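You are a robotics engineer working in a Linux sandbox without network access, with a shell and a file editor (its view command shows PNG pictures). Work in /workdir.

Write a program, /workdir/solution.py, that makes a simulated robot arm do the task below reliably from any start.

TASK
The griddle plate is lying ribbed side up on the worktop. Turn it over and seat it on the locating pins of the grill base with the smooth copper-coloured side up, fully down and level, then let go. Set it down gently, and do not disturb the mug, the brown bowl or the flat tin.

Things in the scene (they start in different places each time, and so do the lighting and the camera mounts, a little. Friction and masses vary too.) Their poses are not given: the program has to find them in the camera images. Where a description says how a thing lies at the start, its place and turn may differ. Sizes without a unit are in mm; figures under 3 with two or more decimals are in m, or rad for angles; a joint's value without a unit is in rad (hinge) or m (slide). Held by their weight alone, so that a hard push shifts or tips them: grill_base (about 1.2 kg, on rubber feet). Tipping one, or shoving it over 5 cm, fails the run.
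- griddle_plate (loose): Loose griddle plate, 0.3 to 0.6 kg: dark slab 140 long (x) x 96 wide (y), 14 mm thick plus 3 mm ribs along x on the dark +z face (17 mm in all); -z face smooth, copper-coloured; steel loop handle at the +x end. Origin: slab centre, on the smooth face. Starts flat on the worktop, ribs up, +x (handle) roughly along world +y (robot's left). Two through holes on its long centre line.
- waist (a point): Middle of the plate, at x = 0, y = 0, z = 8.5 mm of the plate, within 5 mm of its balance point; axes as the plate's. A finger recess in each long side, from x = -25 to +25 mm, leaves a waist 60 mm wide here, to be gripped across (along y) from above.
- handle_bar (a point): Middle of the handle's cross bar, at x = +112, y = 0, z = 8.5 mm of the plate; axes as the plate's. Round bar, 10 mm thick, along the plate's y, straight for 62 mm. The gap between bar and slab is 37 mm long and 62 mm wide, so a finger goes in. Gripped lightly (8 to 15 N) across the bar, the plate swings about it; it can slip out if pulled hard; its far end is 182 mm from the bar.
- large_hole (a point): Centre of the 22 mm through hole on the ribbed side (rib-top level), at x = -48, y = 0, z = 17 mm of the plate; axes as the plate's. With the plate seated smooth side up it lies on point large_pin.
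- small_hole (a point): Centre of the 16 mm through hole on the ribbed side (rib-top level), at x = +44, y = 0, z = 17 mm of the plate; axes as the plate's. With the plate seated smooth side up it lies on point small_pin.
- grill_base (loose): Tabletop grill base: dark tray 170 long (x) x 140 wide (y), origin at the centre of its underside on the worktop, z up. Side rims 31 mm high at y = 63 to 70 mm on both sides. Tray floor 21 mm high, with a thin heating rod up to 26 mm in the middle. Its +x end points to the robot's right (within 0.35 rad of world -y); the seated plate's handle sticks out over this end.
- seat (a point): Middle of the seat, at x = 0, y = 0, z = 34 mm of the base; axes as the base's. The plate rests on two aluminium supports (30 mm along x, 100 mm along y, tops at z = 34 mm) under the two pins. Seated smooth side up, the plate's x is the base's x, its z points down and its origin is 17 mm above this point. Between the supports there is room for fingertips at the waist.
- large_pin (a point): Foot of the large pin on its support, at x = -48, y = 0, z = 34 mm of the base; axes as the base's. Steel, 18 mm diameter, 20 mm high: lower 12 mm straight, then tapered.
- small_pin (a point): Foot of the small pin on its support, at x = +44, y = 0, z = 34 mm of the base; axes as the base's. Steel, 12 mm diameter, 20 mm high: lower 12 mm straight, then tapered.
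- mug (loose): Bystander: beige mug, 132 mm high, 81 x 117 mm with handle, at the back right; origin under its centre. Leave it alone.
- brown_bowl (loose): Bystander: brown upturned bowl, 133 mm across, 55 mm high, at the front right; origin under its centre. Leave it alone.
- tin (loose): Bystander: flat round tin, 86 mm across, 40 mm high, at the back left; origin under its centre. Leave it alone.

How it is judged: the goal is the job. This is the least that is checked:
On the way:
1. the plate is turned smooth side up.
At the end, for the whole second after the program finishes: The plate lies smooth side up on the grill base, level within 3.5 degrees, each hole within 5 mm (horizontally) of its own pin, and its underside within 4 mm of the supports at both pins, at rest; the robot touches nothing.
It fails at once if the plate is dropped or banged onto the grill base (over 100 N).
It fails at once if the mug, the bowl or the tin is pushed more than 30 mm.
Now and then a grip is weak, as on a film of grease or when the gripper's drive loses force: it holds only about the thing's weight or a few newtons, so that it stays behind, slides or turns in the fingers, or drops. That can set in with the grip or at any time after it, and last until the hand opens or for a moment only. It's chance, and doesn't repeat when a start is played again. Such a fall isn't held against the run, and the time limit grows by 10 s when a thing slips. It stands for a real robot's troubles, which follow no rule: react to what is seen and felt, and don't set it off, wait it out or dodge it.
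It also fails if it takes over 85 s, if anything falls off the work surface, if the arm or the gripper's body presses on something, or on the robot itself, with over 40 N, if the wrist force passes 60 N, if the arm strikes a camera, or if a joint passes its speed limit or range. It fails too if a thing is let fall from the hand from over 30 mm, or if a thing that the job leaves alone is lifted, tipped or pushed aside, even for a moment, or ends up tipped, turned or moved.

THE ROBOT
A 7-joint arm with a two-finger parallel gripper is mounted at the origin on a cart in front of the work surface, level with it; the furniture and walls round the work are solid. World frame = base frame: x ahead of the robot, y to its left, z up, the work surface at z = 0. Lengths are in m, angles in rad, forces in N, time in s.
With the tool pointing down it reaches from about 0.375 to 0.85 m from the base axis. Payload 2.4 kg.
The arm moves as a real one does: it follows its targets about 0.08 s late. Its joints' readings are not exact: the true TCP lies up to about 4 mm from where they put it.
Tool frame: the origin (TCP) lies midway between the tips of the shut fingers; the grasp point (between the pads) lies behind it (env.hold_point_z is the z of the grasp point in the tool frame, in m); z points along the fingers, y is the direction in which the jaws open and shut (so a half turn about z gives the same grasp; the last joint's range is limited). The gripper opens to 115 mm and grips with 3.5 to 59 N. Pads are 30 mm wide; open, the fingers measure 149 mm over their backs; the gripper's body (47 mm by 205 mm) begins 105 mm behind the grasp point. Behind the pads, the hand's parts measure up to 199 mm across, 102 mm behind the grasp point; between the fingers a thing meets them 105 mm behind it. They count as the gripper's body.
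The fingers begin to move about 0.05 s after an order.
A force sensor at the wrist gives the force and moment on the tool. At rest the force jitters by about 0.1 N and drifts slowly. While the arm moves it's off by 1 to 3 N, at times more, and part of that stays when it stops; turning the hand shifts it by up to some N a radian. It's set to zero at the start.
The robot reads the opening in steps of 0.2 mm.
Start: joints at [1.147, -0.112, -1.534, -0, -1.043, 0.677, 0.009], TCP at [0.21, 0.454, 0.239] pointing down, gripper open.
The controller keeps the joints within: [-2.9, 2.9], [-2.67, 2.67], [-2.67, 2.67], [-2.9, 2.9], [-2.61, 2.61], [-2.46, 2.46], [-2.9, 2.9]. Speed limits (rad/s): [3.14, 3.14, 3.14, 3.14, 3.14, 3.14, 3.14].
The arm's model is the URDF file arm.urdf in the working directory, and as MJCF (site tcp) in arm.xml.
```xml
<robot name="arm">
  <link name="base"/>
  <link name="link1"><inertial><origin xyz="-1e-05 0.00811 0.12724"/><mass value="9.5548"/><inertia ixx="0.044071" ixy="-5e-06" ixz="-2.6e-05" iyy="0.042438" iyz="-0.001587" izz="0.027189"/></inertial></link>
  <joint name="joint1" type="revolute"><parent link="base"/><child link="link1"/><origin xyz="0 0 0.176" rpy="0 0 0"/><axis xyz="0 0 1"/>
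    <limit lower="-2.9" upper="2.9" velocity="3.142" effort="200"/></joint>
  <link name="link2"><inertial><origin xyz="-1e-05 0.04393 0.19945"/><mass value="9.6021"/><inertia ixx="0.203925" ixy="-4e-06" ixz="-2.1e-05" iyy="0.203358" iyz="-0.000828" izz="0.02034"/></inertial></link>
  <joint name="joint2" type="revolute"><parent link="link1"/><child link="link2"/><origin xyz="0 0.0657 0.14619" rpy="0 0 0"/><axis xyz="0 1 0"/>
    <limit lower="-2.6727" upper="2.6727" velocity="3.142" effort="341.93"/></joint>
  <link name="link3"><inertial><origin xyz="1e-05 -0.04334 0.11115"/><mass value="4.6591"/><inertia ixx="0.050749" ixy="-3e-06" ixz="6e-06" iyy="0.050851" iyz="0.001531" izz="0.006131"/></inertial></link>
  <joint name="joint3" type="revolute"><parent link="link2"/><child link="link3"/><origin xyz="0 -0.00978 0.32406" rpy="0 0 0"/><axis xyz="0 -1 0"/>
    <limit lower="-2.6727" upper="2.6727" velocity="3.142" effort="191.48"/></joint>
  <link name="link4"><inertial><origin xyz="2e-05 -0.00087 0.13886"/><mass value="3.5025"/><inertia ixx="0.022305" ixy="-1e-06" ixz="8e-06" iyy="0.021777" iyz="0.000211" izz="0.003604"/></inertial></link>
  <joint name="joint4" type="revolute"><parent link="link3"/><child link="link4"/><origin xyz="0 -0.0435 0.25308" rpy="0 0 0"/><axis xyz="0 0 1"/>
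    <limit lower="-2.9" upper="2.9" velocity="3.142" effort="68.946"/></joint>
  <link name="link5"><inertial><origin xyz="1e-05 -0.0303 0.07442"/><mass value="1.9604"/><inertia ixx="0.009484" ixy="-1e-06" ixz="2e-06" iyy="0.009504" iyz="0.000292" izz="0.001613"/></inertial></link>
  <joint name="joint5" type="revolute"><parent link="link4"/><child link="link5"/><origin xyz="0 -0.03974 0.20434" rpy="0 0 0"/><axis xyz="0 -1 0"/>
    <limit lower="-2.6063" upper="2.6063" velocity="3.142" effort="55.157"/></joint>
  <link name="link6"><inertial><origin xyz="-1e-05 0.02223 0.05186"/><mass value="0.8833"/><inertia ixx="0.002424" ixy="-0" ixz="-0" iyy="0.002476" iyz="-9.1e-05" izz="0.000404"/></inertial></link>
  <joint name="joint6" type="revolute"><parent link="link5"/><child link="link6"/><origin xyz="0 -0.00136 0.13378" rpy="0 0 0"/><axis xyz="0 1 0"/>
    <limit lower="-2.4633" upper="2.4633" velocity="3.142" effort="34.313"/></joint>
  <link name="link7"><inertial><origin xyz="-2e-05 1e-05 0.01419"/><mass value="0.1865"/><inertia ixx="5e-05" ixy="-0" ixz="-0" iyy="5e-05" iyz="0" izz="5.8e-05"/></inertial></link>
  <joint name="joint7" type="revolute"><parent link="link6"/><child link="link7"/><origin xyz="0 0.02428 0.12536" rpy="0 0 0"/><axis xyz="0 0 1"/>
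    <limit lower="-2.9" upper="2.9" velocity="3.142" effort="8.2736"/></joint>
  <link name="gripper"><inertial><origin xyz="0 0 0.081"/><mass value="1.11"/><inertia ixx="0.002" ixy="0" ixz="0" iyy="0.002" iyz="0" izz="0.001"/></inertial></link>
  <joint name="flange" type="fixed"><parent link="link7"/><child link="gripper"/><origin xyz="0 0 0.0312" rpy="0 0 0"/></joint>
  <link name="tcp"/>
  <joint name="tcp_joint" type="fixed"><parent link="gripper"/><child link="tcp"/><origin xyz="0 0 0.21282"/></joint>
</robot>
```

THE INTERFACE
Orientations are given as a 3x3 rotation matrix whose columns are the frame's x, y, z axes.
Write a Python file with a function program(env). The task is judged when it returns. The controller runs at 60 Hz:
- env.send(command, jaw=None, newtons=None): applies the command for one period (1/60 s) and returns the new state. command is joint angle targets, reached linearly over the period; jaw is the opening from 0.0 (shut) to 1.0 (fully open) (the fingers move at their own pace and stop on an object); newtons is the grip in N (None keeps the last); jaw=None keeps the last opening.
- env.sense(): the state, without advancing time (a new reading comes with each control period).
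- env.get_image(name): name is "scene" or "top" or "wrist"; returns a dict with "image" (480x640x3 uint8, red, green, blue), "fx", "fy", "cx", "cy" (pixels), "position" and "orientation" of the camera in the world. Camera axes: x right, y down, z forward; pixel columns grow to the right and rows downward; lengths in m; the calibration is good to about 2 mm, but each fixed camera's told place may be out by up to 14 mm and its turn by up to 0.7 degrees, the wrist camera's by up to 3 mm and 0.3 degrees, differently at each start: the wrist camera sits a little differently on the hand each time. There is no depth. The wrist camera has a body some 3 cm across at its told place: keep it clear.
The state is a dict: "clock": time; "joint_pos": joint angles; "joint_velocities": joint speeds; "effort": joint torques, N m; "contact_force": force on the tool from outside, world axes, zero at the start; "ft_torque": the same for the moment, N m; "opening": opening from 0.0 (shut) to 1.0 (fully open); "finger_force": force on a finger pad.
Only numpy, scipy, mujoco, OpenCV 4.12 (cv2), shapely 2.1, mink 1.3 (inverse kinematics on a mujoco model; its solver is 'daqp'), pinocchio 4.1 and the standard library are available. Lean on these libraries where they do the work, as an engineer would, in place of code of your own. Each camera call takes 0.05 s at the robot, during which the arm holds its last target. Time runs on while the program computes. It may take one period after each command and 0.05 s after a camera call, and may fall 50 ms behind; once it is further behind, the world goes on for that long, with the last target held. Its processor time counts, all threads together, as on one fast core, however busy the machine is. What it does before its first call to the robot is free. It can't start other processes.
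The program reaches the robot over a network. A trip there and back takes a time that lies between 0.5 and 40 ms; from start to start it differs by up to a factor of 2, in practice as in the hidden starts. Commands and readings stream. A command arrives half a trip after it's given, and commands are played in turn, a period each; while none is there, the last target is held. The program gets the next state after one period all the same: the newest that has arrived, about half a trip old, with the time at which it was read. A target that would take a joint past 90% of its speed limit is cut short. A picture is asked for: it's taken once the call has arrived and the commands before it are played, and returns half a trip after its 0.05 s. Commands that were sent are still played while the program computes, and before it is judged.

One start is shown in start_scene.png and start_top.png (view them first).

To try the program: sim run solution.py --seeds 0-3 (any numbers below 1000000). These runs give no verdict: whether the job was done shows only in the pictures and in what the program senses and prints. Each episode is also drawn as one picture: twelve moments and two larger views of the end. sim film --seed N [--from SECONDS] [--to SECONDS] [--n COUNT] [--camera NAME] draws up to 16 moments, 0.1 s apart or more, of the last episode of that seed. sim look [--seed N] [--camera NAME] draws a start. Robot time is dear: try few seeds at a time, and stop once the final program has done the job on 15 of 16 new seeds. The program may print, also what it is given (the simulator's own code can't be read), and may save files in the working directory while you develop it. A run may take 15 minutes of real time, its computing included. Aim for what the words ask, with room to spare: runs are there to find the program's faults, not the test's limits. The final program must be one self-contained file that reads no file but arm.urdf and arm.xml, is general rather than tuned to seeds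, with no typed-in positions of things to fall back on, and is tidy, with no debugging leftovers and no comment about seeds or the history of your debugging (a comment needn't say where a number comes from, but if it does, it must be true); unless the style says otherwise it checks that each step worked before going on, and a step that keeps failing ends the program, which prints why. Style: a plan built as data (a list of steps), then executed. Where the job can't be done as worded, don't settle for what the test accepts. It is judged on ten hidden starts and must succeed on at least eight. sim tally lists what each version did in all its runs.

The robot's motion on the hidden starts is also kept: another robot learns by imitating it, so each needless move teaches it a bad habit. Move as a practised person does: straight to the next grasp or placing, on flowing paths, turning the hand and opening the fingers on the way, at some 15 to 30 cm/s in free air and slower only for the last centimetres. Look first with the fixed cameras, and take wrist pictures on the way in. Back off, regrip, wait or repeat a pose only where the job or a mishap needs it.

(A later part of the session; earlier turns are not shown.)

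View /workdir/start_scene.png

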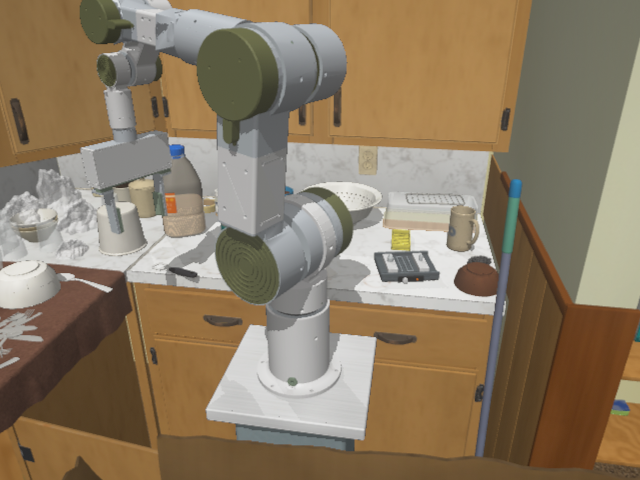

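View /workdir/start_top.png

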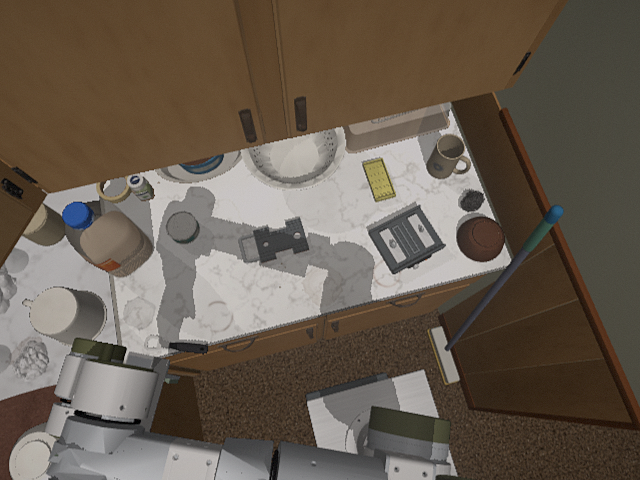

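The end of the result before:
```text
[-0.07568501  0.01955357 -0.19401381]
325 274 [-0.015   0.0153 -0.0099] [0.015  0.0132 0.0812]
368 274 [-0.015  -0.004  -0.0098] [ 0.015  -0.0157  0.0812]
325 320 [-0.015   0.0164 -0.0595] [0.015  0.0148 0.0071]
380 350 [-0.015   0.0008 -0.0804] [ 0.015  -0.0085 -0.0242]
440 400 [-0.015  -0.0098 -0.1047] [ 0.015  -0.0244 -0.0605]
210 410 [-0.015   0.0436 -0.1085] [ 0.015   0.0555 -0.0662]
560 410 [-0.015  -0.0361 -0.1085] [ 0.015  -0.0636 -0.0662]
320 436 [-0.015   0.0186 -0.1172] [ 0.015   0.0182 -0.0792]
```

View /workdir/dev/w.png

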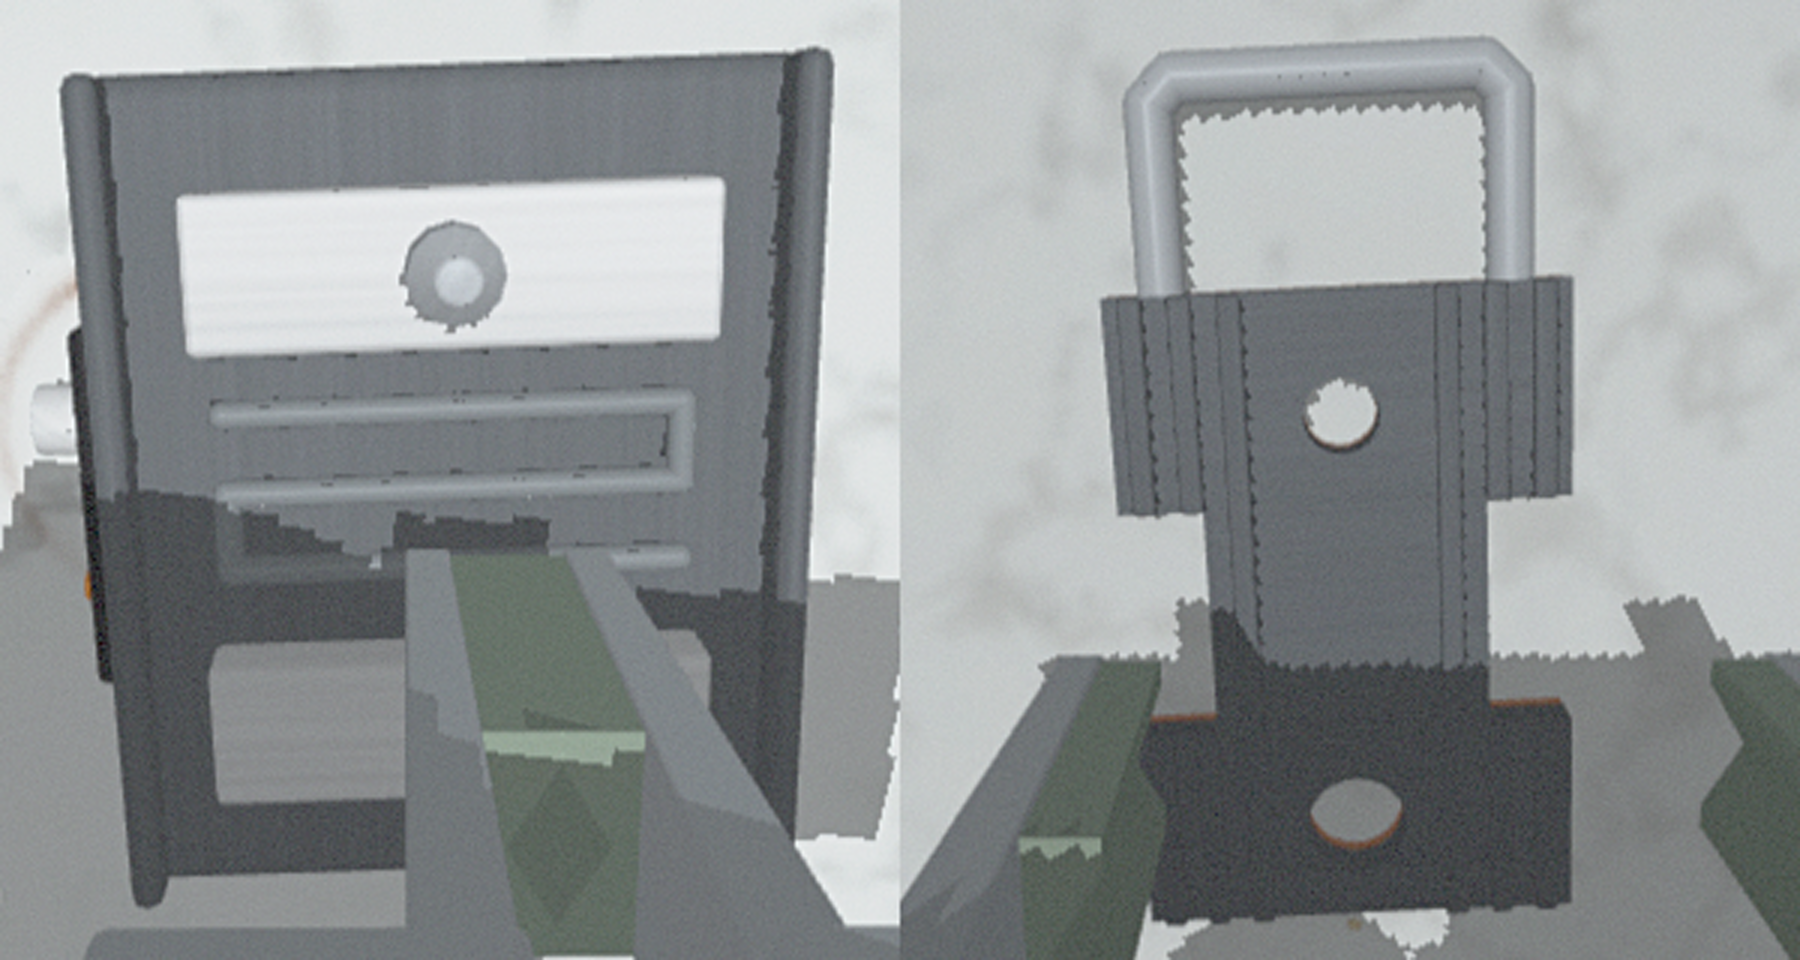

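```bash
cd /workdir; cat > part_vision.py <<'E'
"""Turn the griddle plate over and seat it on the pins of the grill base.

The plate is lifted by its handle bar, swings over its far end and is laid down
copper side up; it is then taken by the waist and lowered onto the pins.
build_plan() lists the steps that remain for the plate as it lies, execute()
runs them. A step that finds it has not worked raises StepFailed, upon which the
robot looks for the plate again and makes a new plan.
"""
from collections import Counter, namedtuple
from dataclasses import dataclass

import cv2
import mink
import mujoco
import numpy as np
from scipy.interpolate import BSpline
from scipy.ndimage import gaussian_filter1d
from scipy.spatial.transform import Rotation

cv2.setNumThreads(1)

DT = 1 / 60
UP = np.array([0.0, 0.0, 1.0])

# Plate and grill base, each in its own frame.
THICKNESS = 0.017
BAR = np.array([0.112, 0.0, 0.0085])
WAIST = np.array([0.0, 0.0, 0.0085])
BAR_TO_END = 0.182
SEAT_HEIGHT = 0.034
PIN_HEIGHT = 0.020
HOLES = ((-0.048, 0.011), (0.044, 0.008))  # x and radius
SLAB = np.array([(70, -48), (70, 48), (25, 48), (25, 30), (-25, 30), (-25, 48), (-70, 48),
                 (-70, -48), (-25, -48), (-25, -30), (25, -30), (25, -48)]) / 1000

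MAX_OPENING = 0.115


class StepFailed(Exception):
    """A step did not have the effect it should have."""


# ---------------------------------------------------------------- geometry

def frame(position, rotation):
    pose = np.eye(4)
    pose[:3, :3], pose[:3, 3] = rotation, position
    return pose


def transform(pose, points):
    return np.asarray(points) @ pose[:3, :3].T + pose[:3, 3]


def level_frame(position, yaw, inverted=False):
    return frame(position, Rotation.from_euler("ZX", [yaw, np.pi * inverted]).as_matrix())


def yaw_of(pose):
    return np.arctan2(pose[1, 0], pose[0, 0])


def tilt_of(pose):
    return np.arccos(min(1.0, abs(pose[2, 2])))


def copper_up(plate):
    return plate[2, 2] < 0


def seated_pose(base):
    return base @ level_frame([0, 0, SEAT_HEIGHT + THICKNESS], 0, inverted=True)


def rectangle(x0, x1, half_width):
    return np.array([(x1, -half_width), (x1, half_width), (x0, half_width), (x0, -half_width)])


def prism(polygon, z0, z1):
    return np.array([(x, y, z) for z in (z0, z1) for x, y in polygon])


def smoothstep(t):
    t = np.clip(t, 0, 1)
    return t * t * (3 - 2 * t)


# ---------------------------------------------------------------- pictures

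class View:
    """A picture with its camera, and a mask of the pixels known to be hidden."""

    def __init__(self, shot):
        self.rgb = shot["image"].astype(np.float32)
        self.position, self.rotation = shot["position"], shot["orientation"]
        self.focal = np.array([shot["fx"], shot["fy"]])
        self.centre = np.array([shot["cx"], shot["cy"]])
        self.hidden = np.zeros(self.rgb.shape[:2], np.uint8)

    def project(self, points):
        local = (points - self.position) @ self.rotation
        return local[..., :2] / np.maximum(local[..., 2:], 1e-3) * self.focal + self.centre

    def hide(self, points):
        hull = cv2.convexHull(np.round(self.project(points)).astype(np.int32))
        cv2.fillConvexPoly(self.hidden, hull, 1)

    def hide_hand(self, tool, opening):
        for side in (-1, 1):
            self.hide(transform(tool, [(x, side * (opening / 2 + y), z) for x in (-0.019, 0.019)
                                       for y, z in ((-0.004, 0.003), (0.018, 0.003),
                                                    (-0.004, -0.11), (0.032, -0.11))]))
        self.hide(transform(tool, prism(rectangle(-0.022, 0.03, 0.11), -0.12, -0.098)))

    def hide_plate(self, plate):
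        for x0, x1, half_width in ((-0.072, -0.023, 0.05), (-0.03, 0.03, 0.032), (0.023, 0.072, 0.05)):
            self.hide(transform(plate, prism(rectangle(x0, x1, half_width), 0, THICKNESS)))
        for outline in (rectangle(0.105, 0.119, 0.043), rectangle(0.07, 0.119, 0.007) + (0, 0.036),
                        rectangle(0.07, 0.119, 0.007) - (0, 0.036)):
            self.hide(transform(plate, prism(outline, 0.004, 0.013)))

    def sample(self, pixels):
        """Colours at a 2-D array of pixel positions, and which of them are in sight."""
        pixels = pixels.astype(np.float32)
        colours = cv2.remap(self.rgb, pixels, None, cv2.INTER_LINEAR, borderMode=cv2.BORDER_REPLICATE)
        hidden = cv2.remap(self.hidden, pixels, None, cv2.INTER_NEAREST, borderValue=1)
        return colours, hidden == 0


def brightness(rgb):
    return rgb.mean(-1)


def blueness(rgb):
    """Low on the dark slab and on its copper layer alike."""
    return rgb[..., 2]


def copperness(rgb):
    """About 1 on copper, in light or shade, and 0 on anything grey."""
    return np.clip(2 * (rgb[..., 0] - rgb[..., 2]) / (rgb[..., 0] + rgb[..., 2] + 10), 0, 1)


# ---------------------------------------------------------------- fitting an outline

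# Points on the two rims of an upright wall, the wall's outward normal, and the
# sign of the change in the model's channel on crossing the wall outwards.
Edges = namedtuple("Edges", "low high normal sign")
Model = namedtuple("Model", "edges channel floor")
Fit = namedtuple("Fit", "pose support count")


def wall_edges(xy, normals, z0, z1, sign):
    ones = np.ones(len(xy))
    return Edges(np.c_[xy, z0 * ones], np.c_[xy, z1 * ones], np.c_[normals, 0 * ones], sign * ones)


def polygon_edges(polygon, z0, z1, sign):
    xy, normals = [], []
    for a, b in zip(polygon, np.roll(polygon, -1, axis=0)):
        length = np.linalg.norm(b - a)
        along = (b - a) / length
        for distance in np.linspace(0.003, length - 0.003, round(length / 0.003)):
            xy.append(a + distance * along)
            normals.append((along[1], -along[0]))
    return wall_edges(xy, normals, z0, z1, sign)


def hole_edges(x, radius, z0, z1, sign):
    angles = np.linspace(0, 2 * np.pi, 16, endpoint=False)
    outward = np.c_[np.cos(angles), np.sin(angles)]
    return wall_edges((x, 0) + radius * outward, -outward, z0, z1, sign)


def join(*parts):
    return Edges(*map(np.concatenate, zip(*parts)))


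def plate_edges(depth, sign):
    return join(polygon_edges(SLAB, 0, depth, sign), *(hole_edges(x, r, 0, depth, sign) for x, r in HOLES))


RIBBED = Model(plate_edges(0.014, 1), blueness, 12.0)
COPPER = Model(plate_edges(0.002, -1), copperness, 0.6)
SUPPORTS = [rectangle(x - 0.015, x + 0.015, 0.05) for x, _ in HOLES]
BASE = Model(join(*(polygon_edges(support, 0.021, SEAT_HEIGHT, -1) for support in SUPPORTS),
                  polygon_edges(rectangle(-0.085, 0.085, 0.07), 0.004, 0.025, 1)), brightness, 12.0)


def match_edges(view, model, pose, reach):
    """For each outline point in sight, seek the picture's edge within `reach` pixels."""
    low, high = transform(pose, model.edges.low), transform(pose, model.edges.high)
    outward = model.edges.normal @ pose[:3, :3].T
    pixel_low, pixel_high = view.project(low), view.project(high)
    tangent = view.project(low + 1e-4 * np.cross(pose[:3, 2], outward)) - pixel_low
    normal = tangent[:, ::-1] * (1, -1) / np.linalg.norm(tangent, axis=1, keepdims=True)
    normal *= np.sign(np.sum((view.project(low + 1e-4 * outward) - pixel_low) * normal, 1))[:, None]
    high_shows = (np.sum((pixel_high - pixel_low) * normal, 1) > 0)[:, None]
    points, pixels = np.where(high_shows, high, low), np.where(high_shows, pixel_high, pixel_low)

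    offsets = np.arange(-reach - 2, reach + 3)
    colours, in_sight = view.sample(pixels[:, None] + offsets[:, None] * normal[:, None])
    seen = in_sight[:, reach:reach + 5].all(1)
    profile = model.channel(colours)
    step = (profile[:, 2:] - profile[:, :-2]) * model.edges.sign[:, None]
    contrast = step / (profile[:, 2:] + profile[:, :-2] + model.floor) * in_sight[:, 2:] * in_sight[:, :-2]
    best = 1 + np.argmax(contrast[:, 1:-1] * (1 - 0.4 * (offsets[2:-2] / reach) ** 2), axis=1)
    rows = np.arange(len(best))
    around = np.maximum(step[rows[:, None], best[:, None] + (-1, 0, 1)], 0) + 1e-6
    error = offsets[best + 1] + (around[:, 2] - around[:, 0]) / around.sum(1)
    return points[seen], normal[seen], error[seen], contrast[rows, best][seen] > 0.08


def fit_pose(view, model, guess, spread, reaches=(14, 10, 6, 4, 3, 3)):
    """Refine a pose to the edges in a picture.

    `spread` is how far the guess may be out: along, then about, the world's axes.
    """
    pose, moved = guess.copy(), np.zeros(6)
    prior = np.diag(1 / np.square(spread))
    for reach in reaches:
        points, normal, error, found = match_edges(view, model, pose, reach)
        if found.sum() < 20:
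            return Fit(guess, 0.0, 0)
        local = (points - view.position) @ view.rotation
        gain = normal * view.focal / local[:, 2:]
        gradient = np.c_[gain, -np.sum(gain * local[:, :2], 1) / local[:, 2]] @ view.rotation.T
        jacobian = np.c_[gradient, np.cross(points - pose[:3, 3], gradient)]
        change = np.zeros(6)
        for scale in (reach / 2, reach / 4, reach / 5):
            weighted = jacobian.T * (found / (1 + ((error - jacobian @ change) / scale) ** 2) / 2)
            change = np.linalg.solve(weighted @ jacobian + prior, weighted @ error - prior @ moved)
        moved += change
        pose = frame(pose[:3, 3] + change[:3], Rotation.from_rotvec(change[3:]).as_matrix() @ pose[:3, :3])
    agree = found & (abs(error - jacobian @ change) < 1.2)
    return Fit(pose, agree.mean(), agree.sum())


# ---------------------------------------------------------------- searching the worktop

CELL = 0.003
MAP_X, MAP_Y = np.arange(0.28, 0.80, CELL), np.arange(-0.50, 0.56, CELL)


def plan_view(view, height):
    """The picture resampled onto a level grid at the given height."""
    x, y = np.meshgrid(MAP_X, MAP_Y, indexing="ij")
    return view.sample(view.project(np.dstack([x, y, np.full_like(x, height)])))


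def map_cells(points):
    return (np.asarray(points)[..., :2] - (MAP_X[0], MAP_Y[0])) / CELL


def fill(image, cells, value):
    cv2.fillPoly(image, [np.round(cells[:, ::-1] * 16).astype(np.int32)], value, shift=4)


def make_template(yaw, surround, body, gaps):
    """A zero-mean kernel: positive on the body, negative round it and in its gaps."""
    half = 42
    turn = level_frame(np.zeros(3), yaw)[:2, :2]
    kernel = np.zeros((2 * half + 1, 2 * half + 1), np.float32)
    for polygon, value in [(surround, -1), (body, 1)] + [(gap, -1) for gap in gaps]:
        fill(kernel, polygon @ turn.T / CELL + half, value)
    return (kernel > 0) / np.float32((kernel > 0).sum()) - (kernel < 0) / np.float32((kernel < 0).sum())


def plate_template(yaw):
    holes = [rectangle(x - 0.7 * r, x + 0.7 * r, 0.7 * r) for x, r in HOLES]
    return make_template(yaw, rectangle(-0.082, 0.082, 0.06), SLAB, holes)


def base_template(yaw):
    return make_template(yaw, rectangle(-0.097, 0.097, 0.082), rectangle(-0.085, 0.085, 0.07), SUPPORTS)


def darkness(rgb):
    value = rgb.max(-1)
    return 1 - np.clip(value / np.percentile(value, 70), 0, 0.7)


def search(feature, template, yaws, count=1):
    """The best matches of a template over place and turn, as (x, y, yaw)."""
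    matches = []
    for yaw in yaws:
        response = cv2.filter2D(feature.astype(np.float32), -1, template(yaw))
        _, score, _, (column, row) = cv2.minMaxLoc(response)
        matches.append((score, MAP_X[row], MAP_Y[column], yaw))
    return [match[1:] for match in sorted(matches, reverse=True)[:count]]
E
cat > dev/t1.py <<'E'
import sys,pickle,time; sys.path.insert(0,'.')
from part_vision import *
def draw(v,model,pose):
    im=cv2.resize((255*(v.rgb*(1-.4*v.hidden[...,None])/255)**.7).astype('u1'),None,fx=2,fy=2)
    p,n,e,f=match_edges(v,model,pose,3)
    for a,b,c in zip(v.project(p),e,f): cv2.circle(im,tuple(np.round(a*2+.5).astype(int)),1,(0,255,0) if c and abs(b)<1.2 else (255,0,0),-1)
    return im
def show(f): return (f.pose[:3,3]*1000).round(1),Rotation.from_matrix(f.pose[:3,:3]).as_euler('ZYX').round(4),round(f.support,2),f.count
if __name__=='__main__':
  FL=[.02,.02,.0002,.001,.001,.1]
  for i in range(12):
    v=View(pickle.load(open(f'dev/s{i}.pkl','rb'))['top']);t=time.time()
    d=darkness(plan_view(v,.015)[0])
    (x,y,a),=search(d,plate_template,np.pi/2+np.arange(-.72,.73,.12)); f=fit_pose(v,RIBBED,level_frame([x,y,0],a),FL,(4,3,2,2))
    (x,y,a),=search(d,base_template,-np.pi/2+np.arange(-.36,.37,.12)); g=fit_pose(v,BASE,level_frame([x,y,0],a),FL,(4,3,2,2))
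    print(i,*show(f),*show(g),round(time.time()-t,2))
    if i==0: P,B=f.pose,g.pose
  o=pickle.load(open('dev/e1.pkl','rb'))[0]; m=mujoco.MjModel.from_xml_path('arm.xml');D=mujoco.MjData(m);T=[]
  for k,(sh,st) in enumerate(o):
    v=View(sh);D.qpos[:]=st['joint_pos'];mujoco.mj_kinematics(m,D);v.hide_hand(frame(D.site_xpos[0],D.site_xmat[0].reshape(3,3)),st['opening']*.115)
    M,G=(RIBBED,P) if k<3 else (BASE,B);t=time.time()
    f=fit_pose(v,M,G,[.02,.02,.004,.01,.01,.1],(24,16,10,6,4,3,3));print(*show(f),time.time()-t);T.append(draw(v,M,f.pose)[100:,300:])
  cv2.imwrite('dev/w.png',np.vstack([np.hstack([T[0],T[2]]),np.hstack(T[3:])])[...,::-1])
E
python dev/t1.py
```

View /workdir/dev/w.png

```text
0 [553.  199.8   0. ] [ 1.1036 -0.      0.    ] 1.0 214 [ 484.9 -144.2   -0. ] [-1.4193  0.     -0.    ] 0.94 357 0.59
1 [ 489.7 -121.7    0. ] [ 1.5779 -0.      0.    ] 0.99 212 [564.3 298.6  -0. ] [-1.2434  0.      0.    ] 0.9 341 0.58
2 [564.8 135.6   0. ] [ 1.4678  0.     -0.    ] 0.82 175 [ 514.1 -109.6    0. ] [-1.8857 -0.     -0.    ] 0.83 316 0.56
3 [ 456.7 -132.2    0. ] [ 1.3923  0.     -0.    ] 1.0 214 [518.  130.5   0. ] [-1.8047 -0.     -0.    ] 0.94 359 0.46
4 [436.5 197.6  -0. ] [1.2862 0.     0.    ] 1.0 214 [492.9 -77.7  -0. ] [-1.8089 -0.     -0.    ] 0.92 348 0.5
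5 [ 501.7 -102.5   -0. ] [ 1.3635 -0.      0.    ] 1.0 214 [506.4 149.3  -0. ] [-1.8981  0.     -0.    ] 0.94 356 0.58
6 [556.3 188.9   0. ] [ 1.1375 -0.     -0.    ] 1.0 214 [ 508.9 -216.3   -0. ] [-1.6829  0.      0.    ] 0.88 335 0.56
7 [486.6 -41.1   0. ] [ 1.6622 -0.     -0.    ] 1.0 214 [516.3 231.1  -0. ] [-1.339 -0.     0.   ] 0.94 359 0.57
8 [463.7 205.9   0. ] [1.8705 0.     0.    ] 1.0 214 [ 518.5 -174.    -0. ] [-1.6638  0.     -0.    ] 0.93 352 0.55
9 [521.8 -63.9   0. ] [ 1.6743  0.     -0.    ] 1.0 214 [574.8 248.   -0. ] [-1.2854  0.     -0.    ] 0.94 359 0.43
10 [481.7 198.8   0. ] [1.2305 0.     0.    ] 1.0 214 [ 469.5 -174.1   -0. ] [-1.3363  0.     -0.    ] 0.77 292 0.57
11 [472.9 180.3   0. ] [ 1.2395  0.     -0.    ] 1.0 214 [454.5 -77.7  -0. ] [-1.4259 -0.     -0.    ] 0.94 359 0.56
[541.9 203.8   2.5] [1.128e+00 6.000e-04 1.000e-04] 0.88 151 0.018037080764770508
[542.1 203.6   2.8] [ 1.1275e+00 -1.0000e-03  1.0000e-04] 0.85 105 0.014331817626953125
[542.1 202.1   3.3] [ 1.1274e+00 -1.0000e-03  3.0000e-04] 0.93 156 0.01736760139465332
[ 480.  -141.6    1.9] [-1.3955 -0.0029  0.009 ] 0.75 212 0.027930736541748047
[ 479.8 -142.     5. ] [-1.3976e+00 -4.4000e-03  8.0000e-04] 0.6 145 0.01977086067199707
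```

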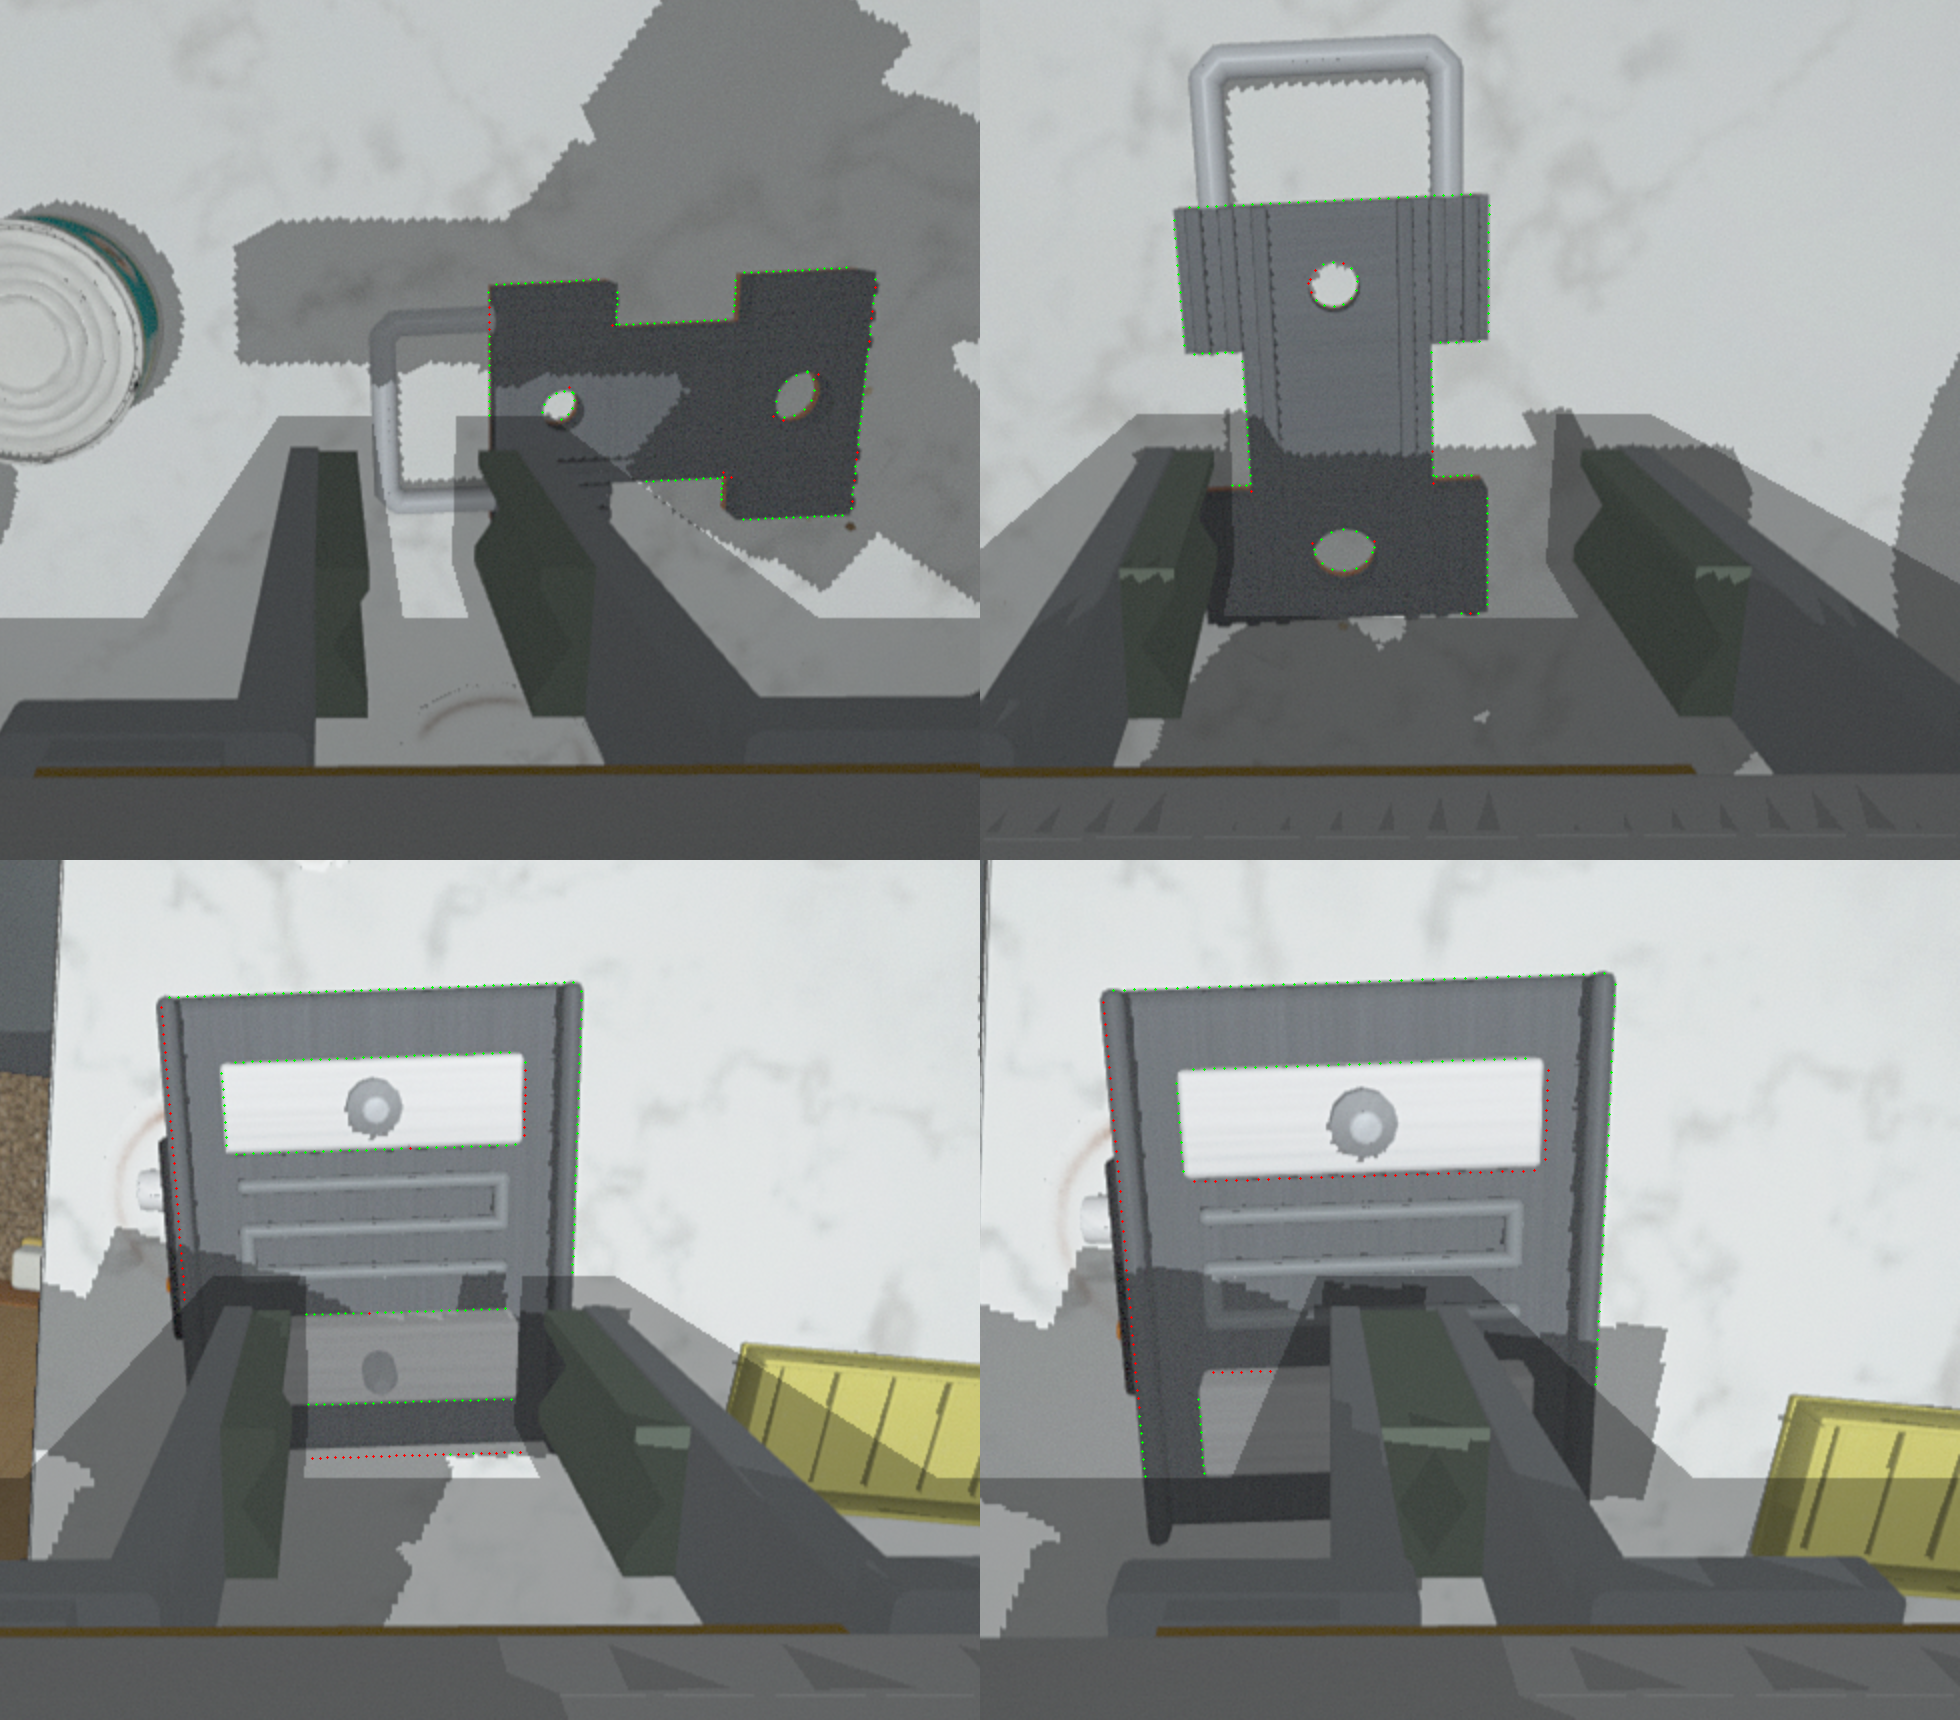

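```bash
cd /workdir; python - <<'E'
s=open('part_vision.py').read()
s=s.replace('''                  polygon_edges(rectangle(-0.085, 0.085, 0.07), 0.004, 0.025, 1)), brightness, 12.0)''','''                  line_edges((0.085, -0.06), (0.085, 0.06), 0.005, 0.019, 1),
                  line_edges((-0.085, 0.06), (-0.085, -0.06), 0.005, 0.019, 1),
                  line_edges((0.08, 0.07), (-0.08, 0.07), 0.005, 0.028, 1),
                  line_edges((-0.08, -0.07), (0.08, -0.07), 0.005, 0.028, 1)), brightness, 12.0)''')
a=s.index('def polygon_edges');b=s.index('def hole_edges')
s=s[:a]+'''def line_edges(start, end, z0, z1, sign):
    """A straight wall whose outside is on the right, going from start to end."""
    length = np.linalg.norm(np.subtract(end, start))
    along = np.subtract(end, start) / length
    distances = np.linspace(0.003, length - 0.003, round(length / 0.003))
    return wall_edges(start + np.outer(distances, along), [(along[1], -along[0])] * len(distances), z0, z1, sign)


def polygon_edges(polygon, z0, z1, sign):
    return join(*(line_edges(a, b, z0, z1, sign) for a, b in zip(polygon, np.roll(polygon, -1, axis=0))))


'''+s[b:]
s=s.replace("for x in (-0.019, 0.019)","for x in (-0.017, 0.017)").replace("rectangle(-0.022, 0.03, 0.11), -0.12, -0.098","rectangle(-0.018, 0.03, 0.11), -0.12, -0.102")
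open('part_vision.py','w').write(s)
E
cat > part_robot.py <<'E'


# ---------------------------------------------------------------- moving the arm

# A hand pose is (x, y, z, yaw, pitch, roll) of the TCP; with no pitch or roll the fingers point down.
FREE_SPEED = 0.28
ACCELERATION = 0.7
TURN_RADIUS = 0.16  # weighs turning against travel in the length of a path


def hand_frame(hand):
    return frame(hand[:3], Rotation.from_euler("ZYX", hand[3:] + (0, 0, np.pi)).as_matrix())


def hand_pose(tool, near_yaw):
    yaw, pitch, roll = Rotation.from_matrix(tool[:3, :3] * (1, -1, -1)).as_euler("ZYX")
    return np.r_[tool[:3, 3], near_yaw + wrap(yaw - near_yaw), pitch, roll]


def wrap(angle):
    return (angle + np.pi) % (2 * np.pi) - np.pi


def raised(hand, height):
    return hand + (0, 0, height, 0, 0, 0)


def curve(*hands):
    """A smooth path from the first pose to the last that rounds off those between."""
    degree = min(2, len(hands) - 1)
    knots = np.r_[[0] * degree, np.linspace(0, 1, len(hands) - degree + 1), [1] * degree]
    return BSpline(knots, np.array(hands), degree)(np.linspace(0, 1, 160))


def pace(path, speed, start_speed, end_speed):
    """The place along a path, as a fractional index, at each control period."""
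    steps = np.diff(path, axis=0) * ([1] * 3 + [TURN_RADIUS] * 3)
    lengths = np.linalg.norm(steps, axis=1) + 1e-9
    bend = np.linalg.norm(np.diff(steps / lengths[:, None], axis=0), axis=1) / lengths[1:]
    limit = np.minimum(speed, np.r_[start_speed, np.sqrt(ACCELERATION / (bend + 1e-6)), end_speed])
    gain = 2 * ACCELERATION * np.r_[0, np.cumsum(lengths)]
    speeds = np.sqrt(np.minimum(np.minimum.accumulate(limit ** 2 - gain) + gain,
                                np.minimum.accumulate((limit ** 2 + gain)[::-1])[::-1] - gain).clip(1e-8))
    times = np.r_[0, np.cumsum(2 * lengths / (speeds[1:] + speeds[:-1]))]
    ticks = np.linspace(0, times[-1], int(times[-1] / DT) + 2)[1:]
    return np.interp(ticks, times, np.arange(len(path)))


class Robot:
    """Streams hand poses to the arm and keeps its latest readings."""

    def __init__(self, env):
        model = mujoco.MjModel.from_xml_path("arm.xml")
        self.env = env
        self.target, self.measured = mink.Configuration(model), mink.Configuration(model)
        self.reach = mink.FrameTask("tcp", "site", position_cost=1.0, orientation_cost=0.5)
        self.posture = mink.PostureTask(model, cost=1e-3)
        self.limits = [mink.ConfigurationLimit(model)]
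        self.state = env.sense()
        self.target.update(self.state["joint_pos"])
        self.posture.set_target(self.state["joint_pos"])
        self.hand = hand_pose(self.tool(), np.pi)
        self.speed = 0.0
        self.jaw, self.newtons = None, None
        self.forces = [self.state["contact_force"]]

    def tool(self):
        self.measured.update(self.state["joint_pos"])
        return self.measured.get_transform_frame_to_world("tcp", "site").as_matrix()

    def opening(self):
        return self.state["opening"] * MAX_OPENING

    def force(self, periods=2):
        return np.mean(self.forces[-periods:], axis=0)

    def set_jaws(self, opening, newtons=None):
        self.jaw, self.newtons = opening / MAX_OPENING, newtons

    def send(self, hand):
        self.hand = hand
        self.reach.set_target(mink.SE3.from_matrix(hand_frame(hand)))
        for _ in range(2):
            change = mink.solve_ik(self.target, [self.reach, self.posture], 1.0, "daqp", 1e-5, limits=self.limits)
            self.target.integrate_inplace(change, 1.0)
        self.state = self.env.send(self.target.q, self.jaw, self.newtons)
        self.forces.append(self.state["contact_force"])

    def hold(self, seconds, until=None):
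        self.speed = 0.0
        for _ in range(round(seconds / DT)):
            self.send(self.hand)
            if until and until():
                return True
        return False

    def follow(self, path, speed=FREE_SPEED, end_speed=0.0, until=None):
        """Run along a path; True if `until` came true on the way and ended the move."""
        for place in pace(path, speed, self.speed, end_speed):
            index = min(int(place), len(path) - 2)
            self.send(path[index] + (place - index) * (path[index + 1] - path[index]))
            if until and until():
                self.speed = 0.0
                return True
        self.speed = end_speed
        return False

    def look(self):
        shot = self.env.get_image("wrist")
        self.state = self.env.sense()
        view = View(shot)
        view.hide_hand(self.tool(), self.opening())
        return view
E
cat > dev/exp2.py <<'E'

import pickle,json
def program(env):
    C=json.load(open('dev/cfg.json'))
    r=Robot(env); v=View(env.get_image('top'));FL=[.02,.02,.0002,.001,.001,.1]
    (x,y,a),=search(darkness(plan_view(v,.015)[0]),plate_template,np.pi/2+np.arange(-.72,.73,.12)); P=fit_pose(v,RIBBED,level_frame([x,y,0],a),FL,(4,3,2,2)).pose
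    g=lambda P:np.r_[transform(P,BAR)[:2],0,yaw_of(P)+np.pi/2,0,0]
    r.set_jaws(.028,10)
    r.follow(curve(r.hand,raised(g(P),.2),raised(g(P),.11)),end_speed=.06)
    v=r.look(); f=fit_pose(v,RIBBED,P,[.02,.02,.004,.01,.01,.1],(24,16,10,6,4,3,3)); P=f.pose; print(P[:3,3],f[1:])
    print('cam',(v.position-r.tool()[:3,3])@r.tool()[:3,:3])
    r.follow(curve(r.hand,raised(g(P),.06),raised(g(P),.012)),end_speed=.012)
    f0=[None];L=[]
    def touch():
        L.append((r.hand[2]*1e3,r.tool()[2,3]*1e3,r.force(1)[2]))
        return len(L)>10 and r.force(1)[2]-r.forces[-9][2]>3
    r.follow(curve(r.hand,raised(g(P),-.008)),.012,until=touch)
    r.hand=r.hand.copy(); r.hand[2]=r.tool()[2,3]+.001
    r.hold(.15,lambda:touch() and 0); print(np.round(L[-16:],1).T)
    r.set_jaws(0,C['N']); r.hold(.5); print(r.opening(),r.state['finger_force'],r.force(5))
    h0=r.hand.copy(); u=P[:3,0]*[1,1,0]; f0=r.force(5); D=C['D']; Lb=.182
    def at(th):
        tilt=np.radians(np.interp(np.degrees(th),*C['tilt'])); extra=np.interp(np.degrees(th),*C['extra'])/1e3
        along=-Lb+D*(1-max(np.cos(th),0))+Lb*np.cos(th); z=Lb*np.sin(th)+.0085*abs(np.cos(th))+extra
        h=h0.copy(); h[5]=tilt; R=hand_frame(h)[:3,:3]
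        h[:3]=h0[:3]+along*u+z*UP+.0075*R[:,2]-.001*UP; return h
    ims=[r.look()]; ths=np.radians(C['stops']); tools=[r.tool()]
    for a,b in zip(ths,ths[1:]):
        n=len(r.forces)
        r.follow(np.array([at(t) for t in np.linspace(a,b,60)]),.2); r.hold(.15)
        F=np.array(r.forces[n:])-f0
        print(round(np.degrees(b)),'open %.1f ff %.1f'%(r.opening()*1e3,r.state['finger_force']),'Fu %.1f Fz %.1f'%(F[-1]@u,F[-1,2]),'Fz range',F[:,2].min().round(1),F[:,2].max().round(1),r.target.q.round(2))
        ims.append(r.look()); tools.append(r.tool())
    r.set_jaws(.028); r.hold(.3); r.follow(curve(r.hand,raised(r.hand,.12))); ims.append(r.look()); tools.append(r.tool())
    pickle.dump(([i.__dict__ for i in ims],tools),open('dev/e2.pkl','wb'))
    T=[(255*(i.rgb[130:430,170:570]/255)**.7).astype('u1') for i in ims]; T+=[T[0]*0]*(-len(T)%4)
    cv2.imwrite('dev/w.png',np.vstack([np.hstack(T[i:i+4]) for i in range(0,len(T),4)])[...,::-1])
E
echo '{"N":10,"D":0.15,"tilt":[[0,180],[0,0]],"extra":[[0,180],[0,0]],"stops":[0,20,40,60,75,90,105,120,140,160,180]}' > dev/cfg.json
cat part_vision.py part_robot.py dev/exp2.py > exp2.py; sim run exp2.py --seeds 0
```

View /workdir/dev/w.png

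```text
seed 0: ran (15.07 s, 0.19 s of it while the program computed)
  peaks (forces smoothed over 0.04 s; joint_speed as a share of its limit): {'wrist_N': 16.72, 'joint_speed': 0.18}
  printed:
    [0.54191197 0.20374045 0.00263099] (np.float64(0.8698224852071006), np.int64(147))
    cam [-0.0745108   0.01793024 -0.1951269 ]
    [[ 1.6  1.4  1.2  1.   0.8  0.6  0.4  3.   3.   3.   3.   3.   3.   3.
       3.   3. ]
     [ 3.   2.8  2.7  2.5  2.2  2.   2.   2.   2.   2.   2.   1.9  1.9  2.
       2.   2. ]
     [-0.1 -0.4 -0.3 -0.1  0.  -0.1  6.9  0.3  0.7  5.4  3.9  5.7  3.5  4.9
       4.3  5.4]]
    0.009609261186264309 11.293833536449824 [ 2.06767286 -3.94479594  4.18377535]
    20 open 9.6 ff 10.0 Fu 1.3 Fz -5.8 Fz range -9.6 0.1 [ 0.48  0.42 -1.31  0.   -0.78  0.63  0.93]
    40 open 9.6 ff 10.0 Fu 2.0 Fz -5.2 Fz range -7.7 -3.3 [ 0.48  0.37 -1.27  0.   -0.81  0.69  0.92]
    60 open 9.6 ff 10.0 Fu 2.8 Fz -2.5 Fz range -9.2 -2.5 [ 0.47  0.33 -1.25  0.   -0.84  0.73  0.91]
    75 open 9.6 ff 10.0 Fu 1.2 Fz -6.3 Fz range -8.3 -1.1 [ 0.46  0.31 -1.24  0.   -0.85  0.74  0.9 ]
    90 open 9.6 ff 10.0 Fu 0.6 Fz -1.5 Fz range -9.3 -1.5 [ 0.45  0.29 -1.26  0.   -0.86  0.74  0.9 ]
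    105 open 9.6 ff 10.0 Fu -1.1 Fz 10.0 Fz range 0.3 10.1 [ 0.4   0.19 -1.37  0.   -0.9   0.69  0.85]
    120 open 9.6 ff 10.0 Fu -5.6 Fz 10.3 Fz range 8.8 11.6 [ 0.35  0.11 -1.48  0.   -0.92  0.63  0.8 ]
    140 open 8.5 ff 10.0 Fu -2.3 Fz -1.8 Fz range -3.0 11.5 [ 0.29  0.04 -1.63 -0.   -0.93  0.55  0.73]
    160 open 8.5 ff 10.0 Fu -1.5 Fz -5.4 Fz range -6.4 -0.5 [ 0.25  0.03 -1.75 -0.   -0.9   0.46  0.69]
    180 open 8.5 ff 10.0 Fu -0.6 Fz -5.4 Fz range -7.3 -2.9 [ 0.23  0.08 -1.82  0.   -0.85  0.39  0.67]
seed 0 drawn, picture: /workdir/pics/film_14_0.png
1 run
```

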